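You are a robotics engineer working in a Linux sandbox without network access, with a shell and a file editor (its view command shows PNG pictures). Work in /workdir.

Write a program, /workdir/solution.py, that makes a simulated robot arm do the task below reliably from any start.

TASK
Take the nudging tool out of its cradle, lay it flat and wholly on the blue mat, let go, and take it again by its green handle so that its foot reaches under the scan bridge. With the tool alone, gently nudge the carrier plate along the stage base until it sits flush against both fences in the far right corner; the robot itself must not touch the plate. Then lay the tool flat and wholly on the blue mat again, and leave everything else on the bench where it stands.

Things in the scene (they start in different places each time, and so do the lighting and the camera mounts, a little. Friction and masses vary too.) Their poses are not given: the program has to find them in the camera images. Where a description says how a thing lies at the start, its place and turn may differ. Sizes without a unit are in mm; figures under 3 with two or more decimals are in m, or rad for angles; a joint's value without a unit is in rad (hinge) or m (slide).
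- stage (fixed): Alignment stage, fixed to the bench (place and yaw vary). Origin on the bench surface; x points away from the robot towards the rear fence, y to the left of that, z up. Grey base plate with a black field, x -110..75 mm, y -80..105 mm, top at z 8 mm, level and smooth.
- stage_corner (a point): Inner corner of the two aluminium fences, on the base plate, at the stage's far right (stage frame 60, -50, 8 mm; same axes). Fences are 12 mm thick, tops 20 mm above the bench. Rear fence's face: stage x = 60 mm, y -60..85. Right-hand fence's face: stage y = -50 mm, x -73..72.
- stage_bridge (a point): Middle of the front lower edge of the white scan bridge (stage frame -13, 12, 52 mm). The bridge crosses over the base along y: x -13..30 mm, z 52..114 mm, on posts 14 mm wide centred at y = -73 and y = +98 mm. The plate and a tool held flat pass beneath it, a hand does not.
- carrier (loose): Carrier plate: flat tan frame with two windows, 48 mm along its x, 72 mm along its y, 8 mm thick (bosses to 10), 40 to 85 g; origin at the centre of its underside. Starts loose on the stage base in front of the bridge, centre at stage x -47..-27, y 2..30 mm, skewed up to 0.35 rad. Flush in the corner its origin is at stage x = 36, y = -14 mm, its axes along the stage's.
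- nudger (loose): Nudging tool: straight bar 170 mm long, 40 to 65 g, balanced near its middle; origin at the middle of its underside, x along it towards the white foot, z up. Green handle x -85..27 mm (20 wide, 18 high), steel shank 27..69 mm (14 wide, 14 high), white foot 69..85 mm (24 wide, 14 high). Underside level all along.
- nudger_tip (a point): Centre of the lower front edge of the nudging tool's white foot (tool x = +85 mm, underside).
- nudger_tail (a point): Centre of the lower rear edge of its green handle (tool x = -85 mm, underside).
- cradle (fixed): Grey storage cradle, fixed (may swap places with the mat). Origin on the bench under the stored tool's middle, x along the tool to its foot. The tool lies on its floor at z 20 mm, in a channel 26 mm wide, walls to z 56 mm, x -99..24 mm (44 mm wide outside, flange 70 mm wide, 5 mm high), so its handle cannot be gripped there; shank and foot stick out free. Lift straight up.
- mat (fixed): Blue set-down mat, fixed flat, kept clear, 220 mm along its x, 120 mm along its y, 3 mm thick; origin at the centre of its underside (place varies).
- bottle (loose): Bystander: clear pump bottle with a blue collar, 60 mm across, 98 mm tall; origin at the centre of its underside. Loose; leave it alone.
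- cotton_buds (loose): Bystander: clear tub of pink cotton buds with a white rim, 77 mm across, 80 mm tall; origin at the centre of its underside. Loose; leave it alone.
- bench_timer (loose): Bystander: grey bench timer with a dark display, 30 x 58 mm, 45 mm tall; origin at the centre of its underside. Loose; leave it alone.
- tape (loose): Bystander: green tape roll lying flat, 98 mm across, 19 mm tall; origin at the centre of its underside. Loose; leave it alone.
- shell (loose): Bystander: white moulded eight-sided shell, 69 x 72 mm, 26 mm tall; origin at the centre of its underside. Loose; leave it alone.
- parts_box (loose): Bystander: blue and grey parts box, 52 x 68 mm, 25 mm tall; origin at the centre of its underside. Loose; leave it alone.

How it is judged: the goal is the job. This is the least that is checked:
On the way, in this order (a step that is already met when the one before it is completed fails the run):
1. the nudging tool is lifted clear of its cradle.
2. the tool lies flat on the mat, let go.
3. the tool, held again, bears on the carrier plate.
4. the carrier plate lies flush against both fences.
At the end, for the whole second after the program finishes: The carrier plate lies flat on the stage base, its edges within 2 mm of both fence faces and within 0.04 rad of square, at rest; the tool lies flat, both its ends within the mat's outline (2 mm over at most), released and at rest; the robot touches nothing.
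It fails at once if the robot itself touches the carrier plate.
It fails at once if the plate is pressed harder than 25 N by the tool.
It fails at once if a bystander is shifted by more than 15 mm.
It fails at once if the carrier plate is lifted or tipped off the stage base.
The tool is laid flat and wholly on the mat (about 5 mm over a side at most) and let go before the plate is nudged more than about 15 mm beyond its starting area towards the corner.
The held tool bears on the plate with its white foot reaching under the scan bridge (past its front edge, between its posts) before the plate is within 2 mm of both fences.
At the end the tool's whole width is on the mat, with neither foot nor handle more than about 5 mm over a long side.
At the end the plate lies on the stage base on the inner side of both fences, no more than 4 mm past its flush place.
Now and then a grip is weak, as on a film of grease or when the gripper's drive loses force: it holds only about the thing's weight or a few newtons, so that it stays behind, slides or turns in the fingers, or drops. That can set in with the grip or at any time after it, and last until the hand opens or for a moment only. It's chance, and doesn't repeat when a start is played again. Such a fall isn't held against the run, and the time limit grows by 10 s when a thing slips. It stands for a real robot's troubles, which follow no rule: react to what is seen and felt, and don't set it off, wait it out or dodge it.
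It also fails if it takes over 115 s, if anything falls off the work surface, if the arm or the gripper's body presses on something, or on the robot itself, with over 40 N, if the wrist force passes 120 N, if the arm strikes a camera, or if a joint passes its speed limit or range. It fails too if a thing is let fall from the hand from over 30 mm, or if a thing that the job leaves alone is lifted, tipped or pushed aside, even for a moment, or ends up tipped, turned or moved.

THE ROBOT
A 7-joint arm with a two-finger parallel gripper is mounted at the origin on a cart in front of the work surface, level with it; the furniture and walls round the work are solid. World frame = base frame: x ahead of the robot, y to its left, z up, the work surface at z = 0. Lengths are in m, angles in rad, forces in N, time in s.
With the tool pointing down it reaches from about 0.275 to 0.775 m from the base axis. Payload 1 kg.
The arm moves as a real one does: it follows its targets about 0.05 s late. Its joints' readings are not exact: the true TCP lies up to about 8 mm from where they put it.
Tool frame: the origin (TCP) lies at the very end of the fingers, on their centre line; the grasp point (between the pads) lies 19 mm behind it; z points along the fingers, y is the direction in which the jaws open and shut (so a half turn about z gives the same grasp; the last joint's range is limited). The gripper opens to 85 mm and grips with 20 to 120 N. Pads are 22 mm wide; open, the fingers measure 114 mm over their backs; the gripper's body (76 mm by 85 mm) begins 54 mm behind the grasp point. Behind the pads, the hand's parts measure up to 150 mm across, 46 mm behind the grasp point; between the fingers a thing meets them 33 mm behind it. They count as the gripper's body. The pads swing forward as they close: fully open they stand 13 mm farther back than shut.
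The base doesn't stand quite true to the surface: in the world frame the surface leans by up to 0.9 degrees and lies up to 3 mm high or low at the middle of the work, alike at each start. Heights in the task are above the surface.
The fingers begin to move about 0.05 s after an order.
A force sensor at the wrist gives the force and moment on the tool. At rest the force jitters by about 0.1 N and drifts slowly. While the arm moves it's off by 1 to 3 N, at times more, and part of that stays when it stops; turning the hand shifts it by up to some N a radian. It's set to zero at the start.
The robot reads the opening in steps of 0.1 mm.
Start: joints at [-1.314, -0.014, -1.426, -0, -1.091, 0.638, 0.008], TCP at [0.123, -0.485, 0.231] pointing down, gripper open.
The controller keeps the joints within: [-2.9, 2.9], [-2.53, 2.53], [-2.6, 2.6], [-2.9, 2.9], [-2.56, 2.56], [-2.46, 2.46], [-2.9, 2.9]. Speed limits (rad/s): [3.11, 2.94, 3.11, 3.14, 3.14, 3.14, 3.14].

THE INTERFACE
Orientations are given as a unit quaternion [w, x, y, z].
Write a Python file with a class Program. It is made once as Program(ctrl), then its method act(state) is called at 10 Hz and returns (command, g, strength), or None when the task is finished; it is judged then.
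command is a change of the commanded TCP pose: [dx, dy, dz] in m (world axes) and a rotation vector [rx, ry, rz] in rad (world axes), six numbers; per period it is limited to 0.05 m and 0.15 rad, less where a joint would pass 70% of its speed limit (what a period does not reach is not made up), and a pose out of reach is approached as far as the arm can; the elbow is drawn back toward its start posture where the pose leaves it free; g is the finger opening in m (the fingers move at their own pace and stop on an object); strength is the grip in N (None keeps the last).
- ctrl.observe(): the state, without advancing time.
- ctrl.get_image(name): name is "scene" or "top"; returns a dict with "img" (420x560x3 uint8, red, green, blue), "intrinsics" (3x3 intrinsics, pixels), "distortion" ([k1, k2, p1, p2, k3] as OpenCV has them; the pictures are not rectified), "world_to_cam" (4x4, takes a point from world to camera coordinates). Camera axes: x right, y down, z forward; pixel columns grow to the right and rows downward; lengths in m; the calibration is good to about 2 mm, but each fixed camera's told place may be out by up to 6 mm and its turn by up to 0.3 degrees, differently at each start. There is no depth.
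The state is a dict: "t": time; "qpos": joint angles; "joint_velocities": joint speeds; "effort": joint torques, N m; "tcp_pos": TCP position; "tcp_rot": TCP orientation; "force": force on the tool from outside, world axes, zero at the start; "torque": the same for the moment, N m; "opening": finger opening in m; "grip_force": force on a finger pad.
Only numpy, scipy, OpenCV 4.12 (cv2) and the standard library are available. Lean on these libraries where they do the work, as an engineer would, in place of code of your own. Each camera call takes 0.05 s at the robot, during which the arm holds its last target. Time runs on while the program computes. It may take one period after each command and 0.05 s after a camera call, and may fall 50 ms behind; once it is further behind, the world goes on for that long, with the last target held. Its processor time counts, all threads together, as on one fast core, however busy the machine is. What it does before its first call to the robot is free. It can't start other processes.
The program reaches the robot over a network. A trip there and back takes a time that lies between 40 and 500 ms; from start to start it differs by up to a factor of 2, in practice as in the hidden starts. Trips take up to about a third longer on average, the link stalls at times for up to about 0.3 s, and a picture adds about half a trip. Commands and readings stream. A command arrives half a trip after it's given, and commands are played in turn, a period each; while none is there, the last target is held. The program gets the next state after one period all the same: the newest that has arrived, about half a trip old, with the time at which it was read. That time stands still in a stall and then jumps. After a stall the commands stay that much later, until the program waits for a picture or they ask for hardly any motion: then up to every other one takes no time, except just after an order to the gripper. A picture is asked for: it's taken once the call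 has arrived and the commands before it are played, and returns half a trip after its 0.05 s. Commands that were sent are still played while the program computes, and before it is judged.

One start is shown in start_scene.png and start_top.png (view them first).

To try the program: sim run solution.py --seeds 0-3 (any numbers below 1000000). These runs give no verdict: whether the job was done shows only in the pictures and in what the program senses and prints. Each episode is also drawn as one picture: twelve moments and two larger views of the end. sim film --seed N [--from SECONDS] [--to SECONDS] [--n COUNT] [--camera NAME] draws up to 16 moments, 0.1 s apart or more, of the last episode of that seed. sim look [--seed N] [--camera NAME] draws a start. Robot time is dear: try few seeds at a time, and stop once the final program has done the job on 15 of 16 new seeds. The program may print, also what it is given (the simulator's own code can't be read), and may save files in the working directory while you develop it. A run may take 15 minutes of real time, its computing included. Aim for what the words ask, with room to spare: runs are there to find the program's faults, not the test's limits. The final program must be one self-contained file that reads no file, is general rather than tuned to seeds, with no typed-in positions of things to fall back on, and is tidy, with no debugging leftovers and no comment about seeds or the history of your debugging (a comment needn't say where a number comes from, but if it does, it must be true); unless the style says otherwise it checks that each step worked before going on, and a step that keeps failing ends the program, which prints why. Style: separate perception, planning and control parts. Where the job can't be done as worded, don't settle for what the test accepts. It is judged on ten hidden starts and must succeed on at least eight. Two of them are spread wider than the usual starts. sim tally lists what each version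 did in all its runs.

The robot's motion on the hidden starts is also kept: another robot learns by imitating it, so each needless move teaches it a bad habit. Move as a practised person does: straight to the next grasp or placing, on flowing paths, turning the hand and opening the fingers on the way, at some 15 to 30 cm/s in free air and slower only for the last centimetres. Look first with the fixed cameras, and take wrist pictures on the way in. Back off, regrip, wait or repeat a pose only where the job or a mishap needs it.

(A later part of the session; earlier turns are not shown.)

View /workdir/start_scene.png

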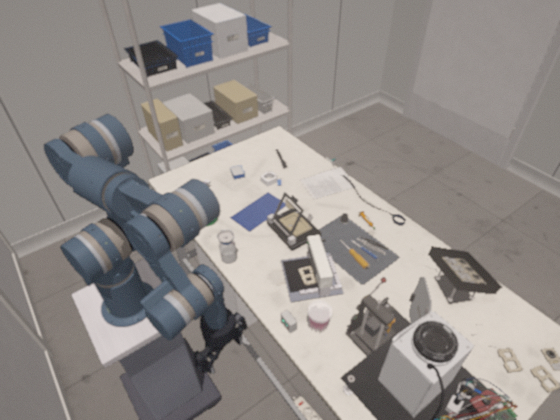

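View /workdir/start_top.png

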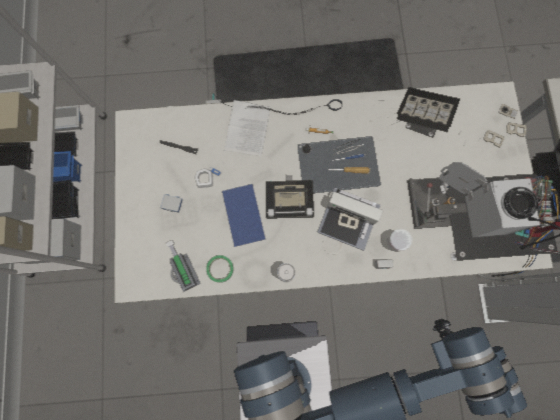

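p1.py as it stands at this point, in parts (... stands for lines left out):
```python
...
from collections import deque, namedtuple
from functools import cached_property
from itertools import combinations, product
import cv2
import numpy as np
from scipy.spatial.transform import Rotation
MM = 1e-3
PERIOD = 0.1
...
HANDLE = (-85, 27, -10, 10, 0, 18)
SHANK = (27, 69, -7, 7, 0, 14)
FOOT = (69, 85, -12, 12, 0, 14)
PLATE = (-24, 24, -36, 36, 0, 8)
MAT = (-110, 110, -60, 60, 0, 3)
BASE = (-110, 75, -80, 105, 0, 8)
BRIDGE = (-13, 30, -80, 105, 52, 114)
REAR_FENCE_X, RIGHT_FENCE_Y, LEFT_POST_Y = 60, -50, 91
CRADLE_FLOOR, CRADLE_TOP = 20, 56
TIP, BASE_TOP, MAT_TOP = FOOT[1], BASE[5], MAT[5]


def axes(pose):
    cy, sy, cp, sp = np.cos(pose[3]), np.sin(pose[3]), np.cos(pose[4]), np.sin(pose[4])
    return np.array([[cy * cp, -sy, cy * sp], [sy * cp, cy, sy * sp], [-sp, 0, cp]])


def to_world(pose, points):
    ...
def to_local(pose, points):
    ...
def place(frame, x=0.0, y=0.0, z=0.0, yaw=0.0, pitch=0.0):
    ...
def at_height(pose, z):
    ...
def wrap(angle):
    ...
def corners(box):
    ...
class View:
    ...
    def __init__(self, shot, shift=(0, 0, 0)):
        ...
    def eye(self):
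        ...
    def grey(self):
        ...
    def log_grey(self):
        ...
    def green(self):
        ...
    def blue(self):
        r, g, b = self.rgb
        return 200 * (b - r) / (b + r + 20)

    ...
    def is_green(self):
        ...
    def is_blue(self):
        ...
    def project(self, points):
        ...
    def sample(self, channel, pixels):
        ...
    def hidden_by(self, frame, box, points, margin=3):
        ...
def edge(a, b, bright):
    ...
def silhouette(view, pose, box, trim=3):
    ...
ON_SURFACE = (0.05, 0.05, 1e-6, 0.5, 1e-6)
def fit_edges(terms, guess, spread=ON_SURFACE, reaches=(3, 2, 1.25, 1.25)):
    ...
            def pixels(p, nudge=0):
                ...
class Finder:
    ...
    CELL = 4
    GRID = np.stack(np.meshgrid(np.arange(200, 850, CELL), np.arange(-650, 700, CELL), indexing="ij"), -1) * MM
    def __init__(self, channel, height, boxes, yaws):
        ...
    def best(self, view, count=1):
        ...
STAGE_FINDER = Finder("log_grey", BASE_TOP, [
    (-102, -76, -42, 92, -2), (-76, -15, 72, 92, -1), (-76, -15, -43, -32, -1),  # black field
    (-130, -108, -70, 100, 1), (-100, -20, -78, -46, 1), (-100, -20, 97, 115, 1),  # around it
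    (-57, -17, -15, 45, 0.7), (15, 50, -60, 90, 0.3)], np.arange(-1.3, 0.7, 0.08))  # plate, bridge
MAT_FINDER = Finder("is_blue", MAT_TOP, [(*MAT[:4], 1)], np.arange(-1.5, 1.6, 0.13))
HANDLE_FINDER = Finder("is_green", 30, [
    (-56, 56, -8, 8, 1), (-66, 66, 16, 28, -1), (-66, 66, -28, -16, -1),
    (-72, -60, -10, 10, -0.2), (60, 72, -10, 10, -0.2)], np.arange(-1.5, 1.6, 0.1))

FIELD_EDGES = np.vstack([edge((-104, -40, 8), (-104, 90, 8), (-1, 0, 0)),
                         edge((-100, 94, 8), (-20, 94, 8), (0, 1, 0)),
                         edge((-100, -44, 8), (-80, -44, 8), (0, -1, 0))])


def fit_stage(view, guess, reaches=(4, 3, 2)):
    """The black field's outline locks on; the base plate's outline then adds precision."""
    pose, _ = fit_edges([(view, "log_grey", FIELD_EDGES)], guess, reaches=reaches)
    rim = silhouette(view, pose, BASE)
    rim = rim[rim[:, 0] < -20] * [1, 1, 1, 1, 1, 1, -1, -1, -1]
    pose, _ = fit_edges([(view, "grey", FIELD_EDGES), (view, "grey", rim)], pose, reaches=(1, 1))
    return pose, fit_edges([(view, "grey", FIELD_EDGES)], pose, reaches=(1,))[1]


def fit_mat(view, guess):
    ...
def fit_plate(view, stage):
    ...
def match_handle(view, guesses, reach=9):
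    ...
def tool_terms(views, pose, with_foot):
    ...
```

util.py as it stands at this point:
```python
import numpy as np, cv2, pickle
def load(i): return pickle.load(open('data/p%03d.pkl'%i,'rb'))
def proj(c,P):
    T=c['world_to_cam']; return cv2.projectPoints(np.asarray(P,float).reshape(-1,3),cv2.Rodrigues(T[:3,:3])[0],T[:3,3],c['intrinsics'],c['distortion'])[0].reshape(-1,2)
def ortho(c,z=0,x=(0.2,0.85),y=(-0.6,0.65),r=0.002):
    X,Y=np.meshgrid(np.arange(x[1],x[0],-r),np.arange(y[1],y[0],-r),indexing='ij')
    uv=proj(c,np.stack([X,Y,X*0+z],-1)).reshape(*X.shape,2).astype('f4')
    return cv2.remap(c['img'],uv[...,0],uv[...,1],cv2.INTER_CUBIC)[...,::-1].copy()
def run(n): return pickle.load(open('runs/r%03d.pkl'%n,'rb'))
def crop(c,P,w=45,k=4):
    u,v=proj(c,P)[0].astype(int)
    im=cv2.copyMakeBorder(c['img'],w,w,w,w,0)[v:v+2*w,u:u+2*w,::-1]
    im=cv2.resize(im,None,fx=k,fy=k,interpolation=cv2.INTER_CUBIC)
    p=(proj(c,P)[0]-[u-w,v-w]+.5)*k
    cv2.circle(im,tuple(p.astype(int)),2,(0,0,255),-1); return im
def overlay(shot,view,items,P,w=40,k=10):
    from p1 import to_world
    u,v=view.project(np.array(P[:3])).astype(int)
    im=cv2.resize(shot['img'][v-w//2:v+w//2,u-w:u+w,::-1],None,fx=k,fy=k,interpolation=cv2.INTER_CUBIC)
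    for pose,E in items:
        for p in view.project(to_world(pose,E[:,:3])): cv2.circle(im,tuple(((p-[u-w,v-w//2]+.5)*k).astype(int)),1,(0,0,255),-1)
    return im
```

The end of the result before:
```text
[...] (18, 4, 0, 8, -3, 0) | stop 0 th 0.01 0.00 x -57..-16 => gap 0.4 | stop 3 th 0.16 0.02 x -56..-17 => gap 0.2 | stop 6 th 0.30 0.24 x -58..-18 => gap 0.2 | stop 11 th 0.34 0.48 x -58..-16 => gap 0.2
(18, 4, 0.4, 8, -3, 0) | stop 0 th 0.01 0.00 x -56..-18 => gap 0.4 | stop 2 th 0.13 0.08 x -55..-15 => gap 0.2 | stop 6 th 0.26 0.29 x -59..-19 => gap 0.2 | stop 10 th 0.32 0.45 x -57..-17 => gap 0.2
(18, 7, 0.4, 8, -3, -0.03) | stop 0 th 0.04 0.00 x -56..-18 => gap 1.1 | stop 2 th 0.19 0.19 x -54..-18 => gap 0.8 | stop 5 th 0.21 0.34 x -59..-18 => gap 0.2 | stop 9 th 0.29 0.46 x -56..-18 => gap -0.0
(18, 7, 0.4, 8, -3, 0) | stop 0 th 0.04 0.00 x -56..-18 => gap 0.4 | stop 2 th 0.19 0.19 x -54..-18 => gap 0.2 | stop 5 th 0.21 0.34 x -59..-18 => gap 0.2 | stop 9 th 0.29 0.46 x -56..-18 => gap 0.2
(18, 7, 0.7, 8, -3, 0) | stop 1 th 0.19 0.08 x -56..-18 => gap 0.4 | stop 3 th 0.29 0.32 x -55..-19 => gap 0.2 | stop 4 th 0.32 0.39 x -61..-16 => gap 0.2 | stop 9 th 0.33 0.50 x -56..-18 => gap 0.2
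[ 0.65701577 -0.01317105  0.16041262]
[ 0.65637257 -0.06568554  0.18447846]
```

```bash
cd /workdir; python3 - <<'E'
s=open('p1.py').read()
s=s[:s.index('def fit_stage')]
s=s.replace("return 200 * (b - r) / (b + r + 20)","return b - r")
s+='''def fit_field(view, guess, reaches=(4, 3, 2)):
    """The stage's pose from the outline of its black field."""
    pose, _ = fit_edges([(view, "log_grey", FIELD_EDGES)], guess, reaches=reaches)
    return fit_edges([(view, "grey", FIELD_EDGES)], pose, reaches=(1, 1))


def find_stage(top):
    pose, support = max((fit_field(top, guess) for _, guess in STAGE_FINDER.best(top, 3)), key=lambda fit: fit[1])
    rim = silhouette(top, pose, BASE)
    rim[:, 6:] *= -1  # the base plate is darker than the bench
    terms = [(top, "grey", FIELD_EDGES), (top, "grey", rim[rim[:, 0] < -20])]
    return fit_edges(terms, pose, reaches=(1, 1))[0] if support > 0.7 else None


def fit_mat(view, guess):
    return fit_edges([(view, "blue", silhouette(view, guess, MAT))], guess, reaches=(6, 4, 2, 1.5))


def find_mat(top):
    score, guess = MAT_FINDER.best(top)[0]
    return fit_mat(top, guess)[0] if score > 0.6 else None


PLATE_BRIGHT = np.array([(x, y, 0) for x in range(-21, 22, 6) for y in range(-33, 34, 6)
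                         if abs(y) > 30 or abs(y + 2) < 4 or x < -16 or (x > 14 and abs(y) > 12)])
PLATE_DARK = np.array([(x, y, 0) for x in range(-30, 31, 6) for y in range(-42, 43, 6) if abs(x) == 30 or abs(y) == 42]
                      + list(product((-7, 0, 6), (10, 16, 22), [0])) + list(product((-8, 0), (-13, -19), [0])))


def find_plate(top, stage, tool=None):
    """Search the black field for the plate's frame and windows, then fit its outline."""
    def in_the_open(points):
        x, y, _ = to_local(stage, points).T
        shown = (x > -100) & (y > -39) & (y < 90) & ~top.hidden_by(stage, BRIDGE, points)
        if tool is not None:
            shown &= ~top.hidden_by(tool, (HANDLE[0], TIP, *FOOT[2:4], *HANDLE[4:]), points, margin=5)
        return shown

    cell = 3
    x, y = np.mgrid[-112:0:cell, -50:98:cell]
    points = to_world(stage, np.dstack([x, y, np.full_like(x, BASE_TOP + PLATE[5])]))
    plan = top.sample("log_grey", top.project(points))
    shown = in_the_open(points.reshape(-1, 3)).reshape(x.shape)
    plan = np.float32(((plan - np.percentile(plan[shown], 30) - 20).clip(0, 50) - 15) * shown)
    best = (-np.inf, None)
    for yaw in np.arange(-1.2, 1.21, 0.1):
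        kernel = np.zeros((39, 39), np.float32)
        for pattern, value in ((PLATE_BRIGHT, 1), (PLATE_DARK, -1)):
            cells = np.round(pattern @ axes([0, 0, 0, yaw, 0]).T / cell).astype(int) + 19
            np.add.at(kernel, (cells[:, 0], cells[:, 1]), value)
        score = cv2.filter2D(plan, -1, kernel, borderType=cv2.BORDER_CONSTANT)
        i = np.unravel_index(score.argmax(), score.shape)
        if score[i] > best[0]:
            best = (score[i], place(stage, x[i], y[i], BASE_TOP, yaw))
    edges = silhouette(top, best[1], PLATE, trim=7)
    notch = (edges[:, 0] > 20) & (np.abs(edges[:, 1]) < 14)
    edges = edges[~notch & in_the_open(to_world(best[1], edges[:, :3]))]
    if len(edges) < 15:
        return None
    pose, support = fit_edges([(top, "grey", edges)], best[1], reaches=(2, 1.5, 1.25))
    return pose if support > 0.6 else None


def find_handle(top, heading):
    """The tool's pose from above. Its grooves mark the tail; heading decides if they don't show."""
    score, middle = HANDLE_FINDER.best(top)[0]
    if score < 0.6:
        return None
    face = [(top, "green", silhouette(top, middle, (-56, 56, -10, 10, 29, 30)))]
    middle, _ = fit_edges(face, middle)
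    if np.cos(middle[3] - heading) < 0:
        middle[3] = wrap(middle[3] + np.pi)
    x, y = np.meshgrid(np.arange(-48, 49), (-3, 0, 3))
    line = top.sample("grey", top.project(to_world(middle, np.dstack([x, y, np.full_like(x, 30)])))).mean(0)
    ripple = np.abs(line[5:-5] - (line[:-10] + line[10:]) / 2)
    if ripple[-28:].mean() > 2.5 * ripple[:28].mean():
        middle[3] = wrap(middle[3] + np.pi)
    return place(middle, x=29, z=12)


def match_handle(view, guesses, part=HANDLE, reach=9):
    """Of several tool poses, the one whose handle best covers green after a shift of a few pixels.

    part is the piece of the handle that is in view. Returns the score and the shifted pose.
    """
    best = (-np.inf, None, None)
    for guess in guesses:
        outlines = [view.project(to_world(guess, corners(box))) for box in (HANDLE, part)]
        origin = np.floor(outlines[0].min(0)) - 4
        size = (np.ceil(outlines[0].max(0)) + 5 - origin).astype(int)
        whole, body = (cv2.fillConvexPoly(np.zeros(size[::-1], np.float32),
                                          cv2.convexHull(np.int32((outline - origin) * 16)), 1, shift=4)
                       for outline in outlines)
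        ring = cv2.dilate(body, np.ones((7, 7))) * (1 - whole)
        window = cv2.getRectSubPix(view.is_green, (size + 2 * reach).tolist(), (origin + (size - 1) / 2).tolist())
        score = cv2.matchTemplate(window, body / body.sum() - 1.5 * ring / ring.sum(), cv2.TM_CCORR)
        _, peak, _, cell = cv2.minMaxLoc(score)
        if peak > best[0]:
            best = (peak, guess, np.array(cell) - reach)
    peak, guess, shift = best
    slopes = (view.project(guess[:3] + np.eye(3)[:2] * MM) - view.project(guess[:3])).T
    return peak, guess + np.r_[np.linalg.solve(slopes, shift) * MM, 0, 0, 0]


def fit_handle(views, guess, spread):
    return fit_edges([(view, "green", silhouette(view, guess, HANDLE)) for view in views], guess, spread,
                     reaches=(2, 1.5, 1.25))[0]


def fit_front(top, stage, guess):
    """The held tool's pose over the stage, from what shows ahead of the hand. Its height is kept."""
    shown = (10, *HANDLE[1:])
    score, guess = match_handle(top, [guess], shown, reach=8)
    handle, shank, foot = (silhouette(top, guess, box, trim) for box, trim in ((shown, 2), (SHANK, 6), (FOOT, 3)))
    bright = np.vstack([shank[shank[:, 3] > 0], foot[foot[:, 0] > FOOT[0]]])
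    points = to_world(guess, bright[:, :3])
    bright = bright[(to_local(stage, points)[:, 0] > -100) & ~top.hidden_by(stage, BRIDGE, points)]
    terms = [(top, "green", handle[handle[:, 0] > shown[0]])] + [(top, "grey", bright)] * (len(bright) > 0)
    pose, support = fit_edges(terms, guess, (0.02, 0.02, 1e-6, 0.02, 1e-6), reaches=(2, 1.5, 1.25))
    return pose if score > 0.3 and support > 0.5 else None


class Perception:
    """Keeps the bench's layout and answers the job's questions with fresh pictures.

    The cameras disagree by some millimetres. The layout is kept in their mean frame, and
    each camera's pictures are shifted into that frame.
    """

    def __init__(self, ctrl):
        self.ctrl = ctrl
        self.shift = {"top": np.zeros(3), "scene": np.zeros(3)}
        self.stage = self.mat = self.cradle = self.plate = None

    def look(self, name):
        return View(self.ctrl.get_image(name), self.shift[name])

    def survey(self):
        """Find stage, plate, mat and cradle; returns the stored tool's pose."""
        top, scene = self.look("top"), self.look("scene")
        stage = require(find_stage(top), "the stage is not to be seen")
        other, support = fit_field(scene, stage, reaches=(7, 5, 3, 2))
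        if support > 0.7:
            half = (other[:3] - stage[:3]) / 2
            self.shift = {"top": -half, "scene": half}
            top.shift = -half
            stage[:3] += half
        self.stage = stage
        self.plate = require(find_plate(top, stage), "the plate is not to be seen on the stage")
        self.mat = require(find_mat(top), "the mat is not to be seen")
        guess = require(find_handle(top, heading=0), "the tool is not to be seen")
        guess[2] = CRADLE_FLOOR * MM
        tool, _ = fit_edges([(top, "green", silhouette(top, guess, (*HANDLE[:4], 17, 18)))], guess)
        self.cradle = at_height(tool, 0)
        return tool

    def pitch_in_hand(self, pose_at):
        """The held tool's pitch, or None if it isn't there; pose_at gives its pose for a pitch."""
        score, pose = match_handle(self.look("scene"), map(pose_at, np.arange(-1.6, 1.61, 0.1)))
        return pose[4] if score > 0.25 else None

    def tool_on_mat(self, expected):
        """The pose of the tool that was just let go, or None unless it lies flat, wholly on the mat."""
        scene = self.look("scene")
        mat, support = fit_mat(scene, self.mat)
        if support > 0.3:
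            scene.shift = scene.shift + mat[:3] - self.mat[:3]
        score, pose = match_handle(scene, [place(expected, yaw=yaw) for yaw in (0, -0.15, 0.15, -0.3, 0.3)])
        pose = fit_handle([scene], pose, (0.004, 0.004, 1e-6, 0.05, 1e-6))
        ends = to_local(self.mat, to_world(pose, corners((HANDLE[0], TIP, *FOOT[2:]))))
        inside = (np.abs(ends[:, :2]) < [MAT[1] - 4, MAT[3] - 4]).all()
        return pose if score > 0.2 and inside and abs(pose[3] - expected[3]) < 0.12 else None

    def lost_tool(self, heading):
        """Search the bench for the tool; the second camera gives its height and slope."""
        top = self.look("top")
        guess = find_handle(top, heading)
        if guess is None:
            return None
        scene = self.look("scene")
        ray = (top.eye - guess[:3]) / (top.eye[2] - guess[2])
        guesses = [guess + np.r_[ray * (z * MM - guess[2]), 0, pitch]
                   for z in range(0, 61, 10) for pitch in np.arange(-0.3, 0.31, 0.1)]
        score, seen = match_handle(scene, guesses, reach=2)
        if score < 0.25:  # hidden from the side, as between the cradle's walls
            return fit_handle([top], guess, ON_SURFACE)
        pose = fit_handle([top], seen, ON_SURFACE)
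        return fit_handle([top, scene], pose, (0.01, 0.01, 0.01, 0.1, 0.05))


# ------------------------------------------------------------------------------ planning

# Where the TCP is on the tool (mm along it and above its underside), how far the hand leans
# back, the width gripped and the jaws' opening on the way in (mm), and the force (N).
Grip = namedtuple("Grip", "along above lean width opening force")
BY_SHANK = Grip(48, 1.5, 0.0, 14, 48, 35)
# Leaning back keeps the hand off the bridge and the wrist out of the top camera's view.
BY_HANDLE = Grip(-12, 5.5, 0.3, 20, 42, 50)

FREE, NEAR, SLIDE, TOUCH, PRESS = 0.28, 0.09, 0.045, 0.008, 0.004  # speeds, m/s
OVER_CRADLE, OVER_ALL = 0.085, 0.135  # carrying heights of the tool's underside
HOVER, LOOK_HEIGHT = 3, 20  # the foot's height over the stage base, mm
NOSE_DOWN = 0.025  # makes the foot the tool's lowest part on the stage
FLUSH_Y = RIGHT_FENCE_Y + PLATE[3]
FLUSH_TIP_X = REAR_FENCE_X - 2 * PLATE[1]

# Tip positions (x, y) in the stage frame, mm: the quick part of a push, the direction of its
# slow part, and how far that goes until the plate is flush with the fence.
Stroke = namedtuple("Stroke", "path direction to_flush")


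def hand_on(tool, grip):
    return place(tool, grip.along, 0, grip.above, pitch=-grip.lean)


def tool_in(hand, grip, pivot=0.0):
    """The held tool's pose, after it has turned by pivot about the middle of the pads."""
    pads = place(place(hand, pitch=grip.lean), z=7 - grip.above, pitch=pivot)
    return place(pads, -grip.along, 0, -7)


def tool_at(stage, tip, height=HOVER):
    return place(place(stage, *tip, BASE_TOP + height, pitch=NOSE_DOWN), x=-TIP)


def tip_in(stage, tool):
    return to_local(stage, to_world(tool, [TIP, 0, 0]))


def plate_in(stage, plate):
    return (*to_local(stage, plate[:3])[:2], wrap(plate[3] - stage[3]))


def plate_extent(stage, plate):
    """The plate's least and greatest (x, y) in the stage frame."""
    outline = to_local(stage, to_world(plate, corners(PLATE)))[:, :2]
    return outline.min(0), outline.max(0)


def at_right_fence(stage, plate):
    _, y, skew = plate_in(stage, plate)
    return abs(skew) < 0.25 and y < FLUSH_Y + 2.5 + 20 * abs(skew)


def side_stroke(stage, plate):
    """Sweep the plate to the right fence with the side of the foot.

    The foot's corner bears on the end of the plate's edge that sticks out, which turns the
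    plate square and keeps it from wedging across the stage.
    """
    x, y, skew = plate_in(stage, plate)
    lead, lever, half_foot = np.clip(skew / 0.12, -1, 1), 15, (FOOT[1] - FOOT[0]) / 2
    meet = np.array([x + half_foot + lead * (lever * np.cos(skew) - half_foot) - PLATE[3] * np.sin(skew),
                     y + PLATE[3] * np.cos(skew) + lever * abs(np.sin(skew)) + FOOT[3]])
    end = np.array([x + half_foot + 3 * lead, FLUSH_Y + PLATE[3] + FOOT[3]])
    start = np.array([min(meet[0], BRIDGE[0] - 9), plate_extent(stage, plate)[1][1] + FOOT[3] + 5])
    slow = 3 + 18 * abs(skew)
    meet[1] = max(meet[1], end[1] + slow + 2)
    return Stroke([start, meet, end + [0, slow]], np.array([0, -1]), slow)


def front_stroke(stage, plate):
    """Push the plate under the bridge to the rear fence, bearing right so it hugs the other fence."""
    _, _, skew = plate_in(stage, plate)
    meet = to_local(stage, to_world(plate, [PLATE[0], np.clip(8 + 30 * skew, 0, 14), 0]))[:2]
    slow = 3
    return Stroke([meet - [4 + 12 * abs(skew), 0], np.array([FLUSH_TIP_X - slow, FLUSH_Y - 3])], np.array([1, 0]), slow)


def behind(stage, plate):
    """Tip positions that lead from the plate's left side round to its back, once it is swept right."""
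    x = plate_in(stage, plate)[0] + PLATE[0] - 20
    return [np.array([x, FLUSH_Y + PLATE[3] + FOOT[3] + 14]), np.array([x, FLUSH_Y + 8])]


def crossing(start, goal, height):
    """Waypoints from start up to a height and across to above goal.

    A long crossing is bent to pass neither close to the arm's base nor out among the tall
    things at the back of the bench.
    """
    if np.linalg.norm(goal[:2] - start[:2]) < 0.02:
        return []
    points = [at_height(start, height)] if start[2] < height - 0.01 else []
    if np.linalg.norm(goal[:2] - start[:2]) > 0.3 and start[1] * goal[1] < 0:
        middle = start + (goal - start) * np.clip(start[1] / (start[1] - goal[1]), 0.35, 0.65)
        radius = np.linalg.norm(middle[:2])
        middle[:2] *= np.clip(radius, 0.37, 0.44 if height < 0.15 else 0.56) / radius
        points.append(at_height(middle, max(middle[2], height)))
    return points + [at_height(goal, height)]


def lowering_arc(hand, grip, pivot):
    """Hand poses that set a hanging tool's low end down first and then lay the rest flat."""
    arm = abs((TIP if pivot > 0 else HANDLE[0]) - grip.along) * MM
    heading = np.sign(pivot) * np.array([np.cos(hand[3]), np.sin(hand[3])])
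    return [hand + np.r_[heading * arm * (1 - np.cos(a)), arm * np.sin(a), 0, 0]
            for a in np.arange(abs(pivot), 0.15, -0.25)]


def trajectory(points, speeds, blend, end_speed=0.0, accel=0.6):
    """One pose a period along the points, with rounded corners and even acceleration."""
    scale = np.array([1, 1, 1, 0.25, 0.25])
    points = np.array(points) * scale
    path, limit = [points[0]], [0.0]

    def line(goal, speed):
        count = int(np.linalg.norm(goal - path[-1]) / (0.5 * MM)) + 2
        path.extend(np.linspace(path[-1], goal, count + 1)[1:])
        limit.extend([speed] * count)

    for i in range(1, len(points) - 1):
        legs = points[[i - 1, i + 1]] - points[i]
        lengths = np.linalg.norm(legs, axis=1) + 1e-9
        cuts = np.minimum(blend, lengths / 2)
        before, after = legs * (cuts / lengths)[:, None]
        line(points[i] + before, speeds[i - 1])
        u = np.linspace(0, 1, 61)[1:, None]
        bend = np.linalg.norm((legs / lengths[:, None]).sum(0)) + 1e-6
        path.extend(points[i] + (1 - u) ** 2 * before + u ** 2 * after)
        limit.extend(np.minimum(np.linspace(speeds[i - 1], speeds[i], 60), np.sqrt(2 * accel * cuts.mean() / bend) + 1e-3))
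    line(points[-1], speeds[-1])
    limit[-1] = end_speed

    path = np.array(path)
    steps = np.linalg.norm(np.diff(path, axis=0), axis=1) + 1e-9
    gain = 2 * accel * np.r_[0, np.cumsum(steps)]
    square = np.minimum.accumulate(np.square(limit) - gain) + gain
    square = np.minimum.accumulate((square + gain)[::-1])[::-1] - gain
    speed = np.sqrt(square.clip(0))
    times = np.r_[0, np.cumsum(2 * steps / (speed[1:] + speed[:-1] + 1e-6))]
    ticks = np.linspace(0, times[-1], int(np.ceil(times[-1] / PERIOD)) + 1)[1:]
    return np.column_stack([np.interp(ticks, times, column) for column in path.T]) / scale


# ------------------------------------------------------------------------------- control

class Arm:
    """Motions as generators that yield one command a period and watch force and grip."""

    STIFFNESS = 5.5 / MM
    DOWN = np.array([0, 0, -1.0])

    def __init__(self, state):
        self.rotation = Rotation.from_quat(np.roll(state["tcp_rot"], -1))
        heading = self.rotation.as_matrix()[:2, 0]
        self.target = np.r_[state["tcp_pos"], np.arctan2(heading[1], heading[0]), 0]
        self.opening, self.strength = 85 * MM, BY_SHANK.force
        self.held_width = None
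        self.forces = deque(maxlen=8)
        self.update(state)

    def update(self, state):
        self.state = state
        self.position, self.force = np.array(state["tcp_pos"]), np.array(state["force"])
        self.forces.append(self.force)

    def send(self, pose):
        rotation = Rotation.from_euler("xyz", [np.pi, pose[4], pose[3]])
        command = np.r_[pose[:3] - self.target[:3], (rotation * self.rotation.inv()).as_rotvec()]
        self.target, self.rotation = np.array(pose), rotation
        yield command, self.opening, self.strength
        if self.held_width is not None and self.state["opening"] < self.held_width - 3.5 * MM:
            self.held_width = None
            raise Lost("the tool slipped out of the fingers")

    def move(self, points, speeds, blend=0.05, end_speed=0.0, max_force=14):
        """Follow the points; stop and back off if something is in the way."""
        speeds = np.broadcast_to(speeds, len(points))
        for pose in trajectory([self.target, *points], speeds, blend, end_speed):
            step = pose[:3] - self.target[:3]
            direction = step / (np.linalg.norm(step) + 1e-9)
            if -(self.force - np.min(self.forces, 0) * 0) @ direction > max_force:
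                back = np.r_[self.position - 8 * MM * direction, self.target[3:]]
                for retreat in trajectory([self.target, back], [FREE], blend, accel=1.5):
                    yield from self.send(retreat)
                raise Bump("the hand or the tool ran into something")
            yield from self.send(pose)

    def feel(self, direction, distance, speed, threshold):
        """Creep on until a force resists; returns where that was, or None.

        The target never leads the reported position by much, which bounds the force however
        late the readings come.
        """
        rest, start, gone = np.median(self.forces, 0), self.target, 0.0
        lead = 1.2 * MM + 0.4 * speed
        for _ in range(int(3 * distance / speed / PERIOD) + 15):
            reached = (self.position - start[:3]) @ direction
            if (rest - self.force) @ direction > threshold:
                yield from self.send(start + np.r_[direction * reached, 0, 0])
                return start + np.r_[direction * reached, 0, 0]
            if reached > distance:
                break
            gone = max(gone, min(gone + speed * PERIOD, max(reached, 0) + lead))
            yield from self.send(start + np.r_[direction * gone, 0, 0])
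        return None

    def close(self, force):
        """Shut the fingers; returns the width (mm) at which they stop."""
        wide, self.opening, self.strength = self.opening, 0.0, force
        rest, last = np.median(self.forces, 0), self.state
        for _ in range(25):
            yield from self.send(self.target)
            now = self.state
            if now["t"] > last["t"] + PERIOD / 2:
                if now["opening"] < wide - 2 * MM and abs(now["opening"] - last["opening"]) < 0.5 * MM:
                    break
                last = now
        across = axes(self.target)[:, 1]
        give = (self.position - self.target[:3] + (self.force - rest) / self.STIFFNESS) @ across
        yield from self.send(self.target + np.r_[give * across, 0, 0])  # centre on what is gripped
        return self.state["opening"] / MM

    def open(self, width):
        self.held_width, self.opening = None, width * MM
        for _ in range(2):
            yield from self.send(self.target)


class Job:
    """The task's sequence. Each step checks itself and raises a Mishap if it went wrong."""

    MAX_MISHAPS = 6
    SAG = 7 * MM  # the arm reads about this much above the height at which it really is

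    def __init__(self, ctrl, arm):
        self.ctrl, self.arm, self.eyes = ctrl, arm, Perception(ctrl)
        self.offset = np.array([0, 0, self.SAG, 0, 0])  # the arm's reading less the cameras'
        self.resting = None  # the tool's pose while it lies somewhere known
        self.grip = None  # how the tool is held
        self.steady = True  # the held tool is believed to sit as it was gripped
        self.mat_offset = None  # the offset at the mat, once the tool has been laid there
        self.plate_done = False

    def hand(self, tool, grip=None):
        return hand_on(tool, grip or self.grip) + self.offset

    def held(self, hand=None, pivot=0.0):
        return tool_in((self.arm.target if hand is None else hand) - self.offset, self.grip, pivot)

    def run(self):
        try:
            self.resting = self.eyes.survey()
        except Mishap as reason:
            print(f"Giving up: {reason}.")
            return
        for mishaps in range(1, self.MAX_MISHAPS + 1):
            try:
                yield from self.work()
                print("Done: the plate is flush against both fences and the tool lies on the mat.")
                return
            except Mishap as reason:
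                print(f"Mishap {mishaps} at {self.arm.state['t']:.1f} s: {reason}.")
                self.steady = False
                if isinstance(reason, Lost) or self.grip is None:
                    self.grip = self.resting = None
        print("Giving up: too many mishaps.")

    def work(self):
        """Carry on from whatever state the job is in."""
        if self.grip is None:
            if self.resting is None:
                yield from self.search()
            yield from self.pick_up()
        if not self.plate_done:
            if not (self.steady and self.grip is BY_HANDLE and self.mat_offset is not None):
                yield from self.lay_down()
                yield from self.change_grip()
            yield from self.nudge()
        yield from self.lay_down()
        yield from self.arm.move([self.arm.target + [0, 0, 0.07, 0, 0]], FREE)
        require(self.eyes.tool_on_mat(self.resting), "the tool doesn't lie properly on the mat")

    def way_out(self):
        """The hand's way back from under the scan bridge, if the held tool is there."""
        if self.grip is None:
            return []
        x, y, z = tip_in(self.eyes.stage, self.held())
        if BRIDGE[0] - 25 < x < BASE[1] and BASE[2] < y < BASE[3] and z < BRIDGE[4]:
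            level = np.r_[self.arm.target[:4], 0]
            return [place(level, BRIDGE[0] - 40 - x, 0, 8, pitch=self.arm.target[4])]
        return []

    def travel(self, route, speeds, height, **options):
        """Cross at a height to above the route's first pose, then follow the route."""
        points = self.way_out()
        start = points[-1] if points else self.arm.target
        turn = start[3] + wrap(route[0][3] - start[3]) - route[0][3]
        route = [pose + [0, 0, 0, turn * (abs(route[0][3] + turn) < 2.4), 0] for pose in route]
        over = crossing(start, route[0], height + self.offset[2])
        speeds = [0.12] * len(points) + [FREE] * len(over) + list(speeds)
        yield from self.arm.move(points + over + route, speeds, **options)

    def close_on(self, grip):
        """Shut the fingers on the tool; the width at which they stop tells what they have met."""
        for _ in range(3):
            width = yield from self.arm.close(grip.force)
            if abs(width - grip.width + 1) < 3 and self.arm.state["grip_force"] > 8:
                self.grip, self.resting, self.steady = grip, None, True
                self.arm.held_width = width * MM
                return
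            yield from self.arm.open(grip.opening)
            correction = [0, 0, 0]
            if width < 8:  # over the tool
                correction = [0, 0, -4]
            elif grip is BY_SHANK and width > 17:  # on the foot, or on the cradle's walls
                correction = [-9 if width < 30 else 10, 0, 0]
            correction = np.r_[axes(np.r_[self.arm.target[:4], 0]) @ correction * MM, 0, 0]
            self.offset = self.offset + correction
            yield from self.arm.move([self.arm.target + correction], SLIDE)
            for _ in range(15):
                if self.arm.state["opening"] > (grip.opening - 2) * MM:
                    break
                yield from self.arm.send(self.arm.target)
        raise Mishap("the fingers get no proper grip on the tool")

    def pick_up(self):
        tool, cradle = self.resting, self.eyes.cradle
        x, y, z = to_local(cradle, tool[:3])
        if -15 < x < 45 and abs(y) < 12 and z < CRADLE_TOP - 12 and abs(wrap(tool[3] - cradle[3])) < 0.2:
            yield from self.take_from_cradle(place(cradle, x=max(x, 0), z=CRADLE_FLOOR))
        else:
            yield from self.take_from_bench(tool)

    def take_from_cradle(self, tool):
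        self.arm.opening = BY_SHANK.opening * MM
        goal = self.hand(tool, BY_SHANK)
        yield from self.travel([goal + [0, 0, 0.035, 0, 0], goal], [FREE, NEAR], 0.17, blend=0.08)
        for _ in range(3):
            yield from self.close_on(BY_SHANK)
            gripped = self.arm.target
            yield from self.arm.move([gripped + [0, 0, OVER_CRADLE - CRADLE_FLOOR * MM, 0, 0]], 0.15, max_force=30)
            pitch = self.eyes.pitch_in_hand(lambda pivot: self.held(pivot=pivot))
            if pitch is not None and abs(pitch) < 0.15:
                return
            print("The tool hangs in the fingers; putting it back to grip it again.")
            yield from self.arm.move([gripped], 0.06, max_force=25)
            self.grip = None
            yield from self.arm.open(BY_SHANK.opening)
            yield from self.arm.wait_open()
        raise Mishap("the tool doesn't come out of its cradle level")

    def take_from_bench(self, tool):
        """Take the tool wherever it fell, feeling for what it lies on."""
        facing_out = np.cos(tool[3] - np.arctan2(tool[1], tool[0])) > 0.4
        grip = BY_HANDLE if facing_out else BY_HANDLE._replace(lean=0.0, above=3)
        self.arm.opening = 55 * MM
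        goal = self.hand(tool, grip)
        yield from self.travel([goal + [0, 0, 0.03, 0, 0], goal + [0, 0, 0.006, 0, 0]], [FREE, SLIDE], 0.17,
                               end_speed=TOUCH)
        floor = yield from self.arm.feel(Arm.DOWN, 11 * MM, TOUCH, 2.5)
        if floor is not None:
            yield from self.arm.move([floor + [0, 0, 5 * MM, 0, 0]], SLIDE)
        yield from self.close_on(grip)
        self.steady = abs(tool[4]) < 0.05

    def search(self):
        """Draw the hand back out of the cameras' way and look for the tool."""
        arm = self.arm
        heading, bearing = arm.target[3], np.arctan2(arm.target[1], arm.target[0])
        yield from arm.open(BY_SHANK.opening)
        for radius, turn in ((0.36, 0), (0.36, -0.7 if bearing > 0 else 0.7)):
            goal = np.array([radius * np.cos(bearing + turn), radius * np.sin(bearing + turn), 0.2, bearing + turn, -0.3])
            rise = [at_height(arm.target, 0.17)] if arm.target[2] < 0.16 else []
            yield from arm.move(rise + [goal], FREE, max_force=30)
            self.resting = self.eyes.lost_tool(heading)
            if self.resting is not None:
                return
        raise Mishap("the tool is not to be seen")

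    def lay_down(self):
        """Lay the tool in the middle of the mat and let go."""
        arm, pivot = self.arm, 0.0
        if not self.steady:
            pitch = self.eyes.pitch_in_hand(lambda angle: self.held(pivot=angle))
            if pitch is None:
                raise Lost("the tool is not to be seen in the hand")
            pivot = pitch - self.held()[4]
        out = self.way_out()
        known = self.mat_offset is not None and self.steady and self.grip is BY_HANDLE and self.from_mat
        tool = place(self.eyes.mat, z=MAT_TOP)
        offset = self.offset if self.mat_offset is None else self.mat_offset
        goal = hand_on(tool, self.grip) + offset
        margin = (2 if known else 6) * MM
        arc = lowering_arc(goal, self.grip, pivot) or [goal + [0, 0, 0.025, 0, 0]]
        short_way = self.grip is BY_SHANK and self.steady
        height = (OVER_CRADLE if short_way else OVER_ALL) + (arc[0][2] - goal[2]) * (abs(pivot) > 0.15)
        yield from self.travel(arc + [goal + [0, 0, margin, 0, 0]], [FREE] + [0.06] * len(arc), height,
                               end_speed=TOUCH, max_force=14 if self.steady else 30)
        down = yield from arm.feel(Arm.DOWN, margin + 14 * MM, TOUCH, 2.5)
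        require(down, "the mat is not where it should be")
        self.offset = self.mat_offset = offset + [0, 0, down[2] - goal[2], 0, 0]
        yield from arm.open(BY_HANDLE.opening)
        self.grip, self.resting = None, tool

    def change_grip(self):
        """Slide the open hand back along the tool to its handle, check the tool, and grip."""
        arm = self.arm
        goal = self.hand(self.resting, BY_HANDLE)
        yield from arm.move([(arm.target + goal) / 2 + [0, 0, 0.025, 0, 0], goal], 0.18, max_force=25)
        seen = require(self.eyes.tool_on_mat(self.resting), "the tool doesn't lie properly on the mat")
        along = to_local(self.resting, seen[:3])[0]
        if abs(along) > 12:
            yield from arm.move([self.hand(place(self.resting, x=along), BY_HANDLE)], NEAR)
        yield from self.close_on(BY_HANDLE)
        self.from_mat = True

    def sight(self, top):
        """Bring the arm's readings into line with where the top camera shows the held tool."""
        hand = np.r_[self.ctrl.observe()["tcp_pos"], self.arm.target[3:]]
        return hand

    def align(self, top, hand):
        believed = self.held(hand)
        seen = require(fit_front(top, self.eyes.stage, believed), "the tool doesn't sit in the hand as it should")
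        shift = to_world(believed, [TIP, 0, 0]) - to_world(seen, [TIP, 0, 0])
        self.offset = self.offset + np.r_[shift, 0, 0]
        return np.linalg.norm(shift) / MM

    def over_stage(self, tip, height=HOVER):
        return self.hand(tool_at(self.eyes.stage, tip, height))

    def nudge(self):
        arm, eyes = self.arm, self.eyes
        stage = eyes.stage
        sweep = eyes.plate is None or not at_right_fence(stage, eyes.plate)
        start = (side_stroke if sweep else front_stroke)(stage, eyes.plate).path[0]
        lookout = (min(start[0], BRIDGE[0] - 32), min(start[1] + 8, 84)) if sweep else start - [8, 0]
        yield from self.travel([self.over_stage(lookout, LOOK_HEIGHT)], [0.2], OVER_ALL)
        top = eyes.look("top")
        hand = self.sight(top)
        self.align(top, hand)
        yield from arm.move([self.over_stage(start, 14), self.over_stage(start, 5)], [NEAR, SLIDE], end_speed=TOUCH)
        down = require((yield from arm.feel(Arm.DOWN, 16 * MM, TOUCH, 2)), "the stage base is not where it should be")
        self.offset = self.offset + [0, 0, down[2] - self.over_stage(start, 0)[2], 0, 0]
        self.align(top, hand)

        for _ in range(3):
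            if at_right_fence(stage, eyes.plate):
                break
            yield from self.push(side_stroke(stage, eyes.plate))
            yield from arm.move([self.over_stage(tip) for tip in behind(stage, eyes.plate)], 0.12, blend=0.014)
            top = eyes.look("top")
            self.align(top, self.sight(top))
            eyes.plate = require(find_plate(top, stage, self.held()), "the plate is not to be seen")
        short = yield from self.push(front_stroke(stage, eyes.plate))
        print("short", short)
        self.plate_done = True

    def push(self, stroke):
        """Push until the fence is felt; returns how far (mm) short of flush that was, or None."""
        points = [self.over_stage(tip) for tip in stroke.path]
        yield from self.arm.move(points, SLIDE, blend=0.004, end_speed=PRESS)
        direction = axes(self.eyes.stage)[:, :2] @ stroke.direction
        stop = yield from self.arm.feel(direction, (stroke.to_flush + 6) * MM, PRESS, 2.5)
        if stop is None:
            return None
        return stroke.to_flush - (stop - points[-1])[:3] @ direction / MM


class Program:
    def __init__(self, ctrl):
        self.ctrl, self.arm, self.commands = ctrl, None, None

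    def act(self, state):
        if self.arm is None:
            self.arm = Arm(state)
            self.commands = Job(self.ctrl, self.arm).run()
        self.arm.update(state)
        return next(self.commands, None)
'''
s=s.replace('''def axes(pose):''','''class Mishap(Exception):
    """A step didn't work."""


class Lost(Mishap):
    """The tool is no longer in the hand."""


class Bump(Mishap):
    """A motion met resistance."""


def require(value, reason):
    if value is None:
        raise Mishap(reason)
    return value


def axes(pose):''',1)
s=s.replace("-(self.force - np.min(self.forces, 0) * 0) @","-self.force @")
open('solution.py','w').write(s)
E
sed -i 's/from p1 import/from solution import/' util.py
cat > t5.py <<'E'
from util import *; from solution import *; import time
np.set_printoptions(suppress=True,linewidth=200,precision=3)
class C:
    def __init__(s,d): s.d=d
    def get_image(s,n): return s.d[n]
for i in range(24):
    d=load(i); e=Perception(C({k:d[k][0] for k in('top','scene')})); t=time.time(); tool=e.survey(); t=time.time()-t
    top=e.look('top'); b=find_handle(top,3.14)
    print(i,tool,'rev',round(b[3],2),'mat',e.mat[3].round(2),fit_mat(top,e.mat)[1].round(2),np.array(plate_in(e.stage,e.plate)),e.shift['scene']*1e3,round(t,2))
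for n in (2,3):
  L,P=run(n); c=C({'top':P[0][1],'scene':P[0][2]}); e=Perception(c); e.survey()
  for p in P:
    c.d={'top':p[1],'scene':p[2]}; hand=np.r_[p[3]['tcp_pos'],p[4][3:]]; hand[2]-=.008
    if p[0] in('lifted','overmat'):
      f=lambda a:tool_in(hand,BY_SHANK,a)
      print(p[0],match_handle(e.look('scene'),map(f,np.arange(-1.6,1.61,.1))),f(0))
    if p[0] in('released','pre2'):
      ex=place(e.mat,z=3); r=e.tool_on_mat(ex); print(p[0],fit_mat(e.look('scene'),e.mat)[1],match_handle(e.look('scene'),[ex])[0],r if r is None else (to_local(ex,r[:3]),r[3]-ex[3]))
    if p[0] in('stage','touch','up','push0','push1','push2','fence'):
      g=tool_in(hand+[0,0,.002,0,0],Grip(-20,2,.35,0,0,0)); r=fit_front(e.look('top'),e.stage,g); pl=find_plate(e.look('top'),e.stage,r)
      print(p[0],r if r is None else (tip_in(e.stage,r),tip_in(e.stage,r)-tip_in(e.stage,g),round(r[3]-g[3],3)),pl if pl is None else np.array(plate_in(e.stage,pl)))
E
python3 t5.py
```

```text
0 [0.488 0.32  0.02  0.045 0.   ] rev 0.05 mat 0.12 0.85 [-30.073  27.835   0.171] [-1.336  3.     0.   ] 0.3
1 [0.531 0.151 0.02  0.294 0.   ] rev 0.29 mat 0.25 0.96 [-39.933  13.408  -0.062] [ 4.405 -3.183 -0.   ] 0.29
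2 [0.528 0.354 0.02  0.11  0.   ] rev 0.11 mat 0.33 0.98 [-34.801  23.065  -0.308] [-2.931  4.013 -0.   ] 0.29
3 [0.44  0.383 0.02  0.276 0.   ] rev 0.28 mat 0.48 0.78 [-43.819  13.381  -0.242] [ 0.065  2.649 -0.   ] 0.28
4 [0.452 0.363 0.02  0.148 0.   ] rev 0.15 mat 0.43 0.77 [-44.994  11.908  -0.33 ] [ 1.477 -0.028 -0.   ] 0.29
5 [0.586 0.171 0.02  0.264 0.   ] rev 0.26 mat 0.21 0.77 [-34.059  12.491  -0.23 ] [ 1.306  0.371 -0.   ] 0.28
6 [0.518 0.366 0.02  0.44  0.   ] rev 0.44 mat 0.41 1.0 [-25.277  19.046  -0.119] [1.282 4.668 0.   ] 0.27
7 [0.564 0.143 0.02  0.171 0.   ] rev 0.17 mat 0.3 0.94 [-39.666  25.75    0.227] [-3.427  0.683 -0.   ] 0.28
8 [0.479 0.368 0.02  0.171 0.   ] rev 0.17 mat 0.24 0.82 [-28.27   12.294  -0.087] [4.564 1.445 0.   ] 0.27
9 [0.614 0.119 0.02  0.115 0.   ] rev 0.11 mat 0.31 0.8 [-30.337  20.401  -0.206] [-2.775  2.692 -0.   ] 0.28
10 [0.602 0.149 0.02  0.195 0.   ] rev 0.2 mat 0.47 1.0 [-35.867   4.995   0.232] [2.751 3.206 0.   ] 0.28
11 [0.558 0.085 0.02  0.292 0.   ] rev 0.29 mat 0.4 0.98 [-43.123  28.768  -0.274] [ 1.253 -0.164 -0.   ] 0.28
12 [0.617 0.114 0.02  0.091 0.   ] rev 0.09 mat 0.35 0.95 [-41.3    27.978  -0.02 ] [ 1.443 -4.348 -0.   ] 0.28
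13 [0.616 0.159 0.02  0.411 0.   ] rev 0.41 mat 0.23 1.0 [-44.222  27.612  -0.36 ] [-1.617 -0.303 -0.   ] 0.28
14 [0.508 0.11  0.02  0.081 0.   ] rev 0.08 mat 0.28 0.97 [-33.514  16.447   0.135] [0.184 2.438 0.   ] 0.27
15 [0.571 0.131 0.02  0.428 0.   ] rev 0.43 mat 0.45 0.99 [-33.928   5.77   -0.104] [ 1.476 -2.291 -0.   ] 0.28
16 [0.581 0.084 0.02  0.373 0.   ] rev 0.37 mat 0.49 0.82 [-33.147   1.904   0.242] [ 3.998  5.095 -0.   ] 0.28
17 [0.618 0.095 0.02  0.314 0.   ] rev 0.31 mat 0.06 0.94 [-41.102  12.262   0.081] [ 4.295  0.34  -0.   ] 0.28
18 [0.549 0.1   0.02  0.377 0.   ] rev 0.38 mat 0.06 0.88 [-27.248  17.87    0.063] [ 1.611 -2.687  0.   ] 0.29
19 [0.487 0.367 0.02  0.169 0.   ] rev 0.17 mat 0.42 0.95 [-37.611   3.201   0.347] [ 2.826  2.445 -0.   ] 0.3
20 [0.553 0.152 0.02  0.242 0.   ] rev 0.24 mat 0.33 0.99 [-39.842  21.477   0.015] [-6.309 -3.852 -0.   ] 0.28
21 [0.488 0.426 0.02  0.349 0.   ] rev 0.35 mat 0.36 1.0 [-33.025  28.227  -0.301] [ 0.724  1.366 -0.   ] 0.29
22 [0.609 0.174 0.02  0.196 0.   ] rev 0.2 mat 0.22 0.98 [-33.715  25.83   -0.213] [0.059 4.889 0.   ] 0.28
23 [0.572 0.101 0.02  0.293 0.   ] rev 0.29 mat 0.1 0.75 [-28.989   2.952   0.007] [-2.414  1.434 -0.   ] 0.27
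lifted (0.5503374934196472, array([0.496, 0.328, 0.097, 0.045, 0.1  ])) [0.49  0.316 0.093 0.045 0.   ]
overmat (0.6152945756912231, array([0.611, 0.127, 0.008, 0.124, 0.   ])) [0.607 0.114 0.008 0.124 0.   ]
released 0.36036036036036034 0.6363427042961121 (array([ 0.024, -1.513, -0.   ]), np.float64(-0.00035745512637036514))
pre2 0.4594594594594595 0.4657931327819824 (array([ 2.543, -0.922, -0.   ]), np.float64(0.026599795013663705))
stage (array([-87.406,  15.278,  32.85 ]), array([-6.061,  1.572,  0.   ]), np.float64(0.013)) [-30.128  27.879   0.172]
touch (array([-97.46 ,  13.674,   5.26 ]), array([-6.949,  0.195, -0.   ]), np.float64(-0.001)) [-30.15   27.818   0.17 ]
up (array([-97.562,  13.788,   5.779]), array([-6.527,  0.325, -0.   ]), np.float64(-0.0)) [-30.149  27.879   0.171]
push0 (array([-70.624,   3.746,   9.508]), array([-6.997,  2.413,  0.   ]), np.float64(0.013)) [-30.18   27.863   0.17 ]
push1 (array([-43.54 ,  -8.001,   9.533]), array([-7.58 ,  2.404,  0.   ]), np.float64(0.0)) [-24.368  28.418   0.359]
push2 (array([-15.593, -20.011,   9.534]), array([-7.265,  2.156,  0.   ]), np.float64(-0.007)) [-16.     31.52    0.714]
fence (array([ 34.12 , -20.201,   9.625]), array([-7.274,  1.961,  0.   ]), np.float64(-0.004)) [-12.966  32.633   0.909]
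lifted (0.6381427645683289, array([0.537, 0.167, 0.092, 0.294, 0.   ])) [0.528 0.152 0.092 0.294 0.   ]
overmat (0.760530412197113, array([0.473, 0.432, 0.009, 0.254, 0.   ])) [0.464 0.413 0.009 0.254 0.   ]
released 0.5945945945945946 0.6830828785896301 None
pre2 0.6216216216216216 0.5690199732780457 None
stage (array([-87.581,  22.417,  32.912]), array([1.21 , 5.921, 0.   ]), np.float64(0.013)) [-39.915  13.439  -0.062]
touch (array([-96.907,  21.811,   4.645]), array([1.267, 5.581, 0.   ]), np.float64(0.007)) [-39.96   13.369  -0.062]
up (array([-98.644,  21.204,   5.029]), array([ 0.12 ,  4.573, -0.   ]), np.float64(-0.001)) [-39.943  13.36   -0.06 ]
push0 (array([-71.531,  10.84 ,   8.877]), array([-0.257,  6.435,  0.   ]), np.float64(0.008)) [-40.495  13.543  -0.085]
push1 (array([-43.743,  -0.829,   8.983]), array([-0.308,  6.33 ,  0.   ]), np.float64(0.003)) [-18.119   9.184   0.019]
push2 (array([-16.783, -12.549,   8.97 ]), array([-1.025,  6.234, -0.   ]), np.float64(-0.001)) None
fence (array([ 10.413, -12.127,   8.245]), array([-0.543,  6.128,  0.   ]), np.float64(0.005)) None
```

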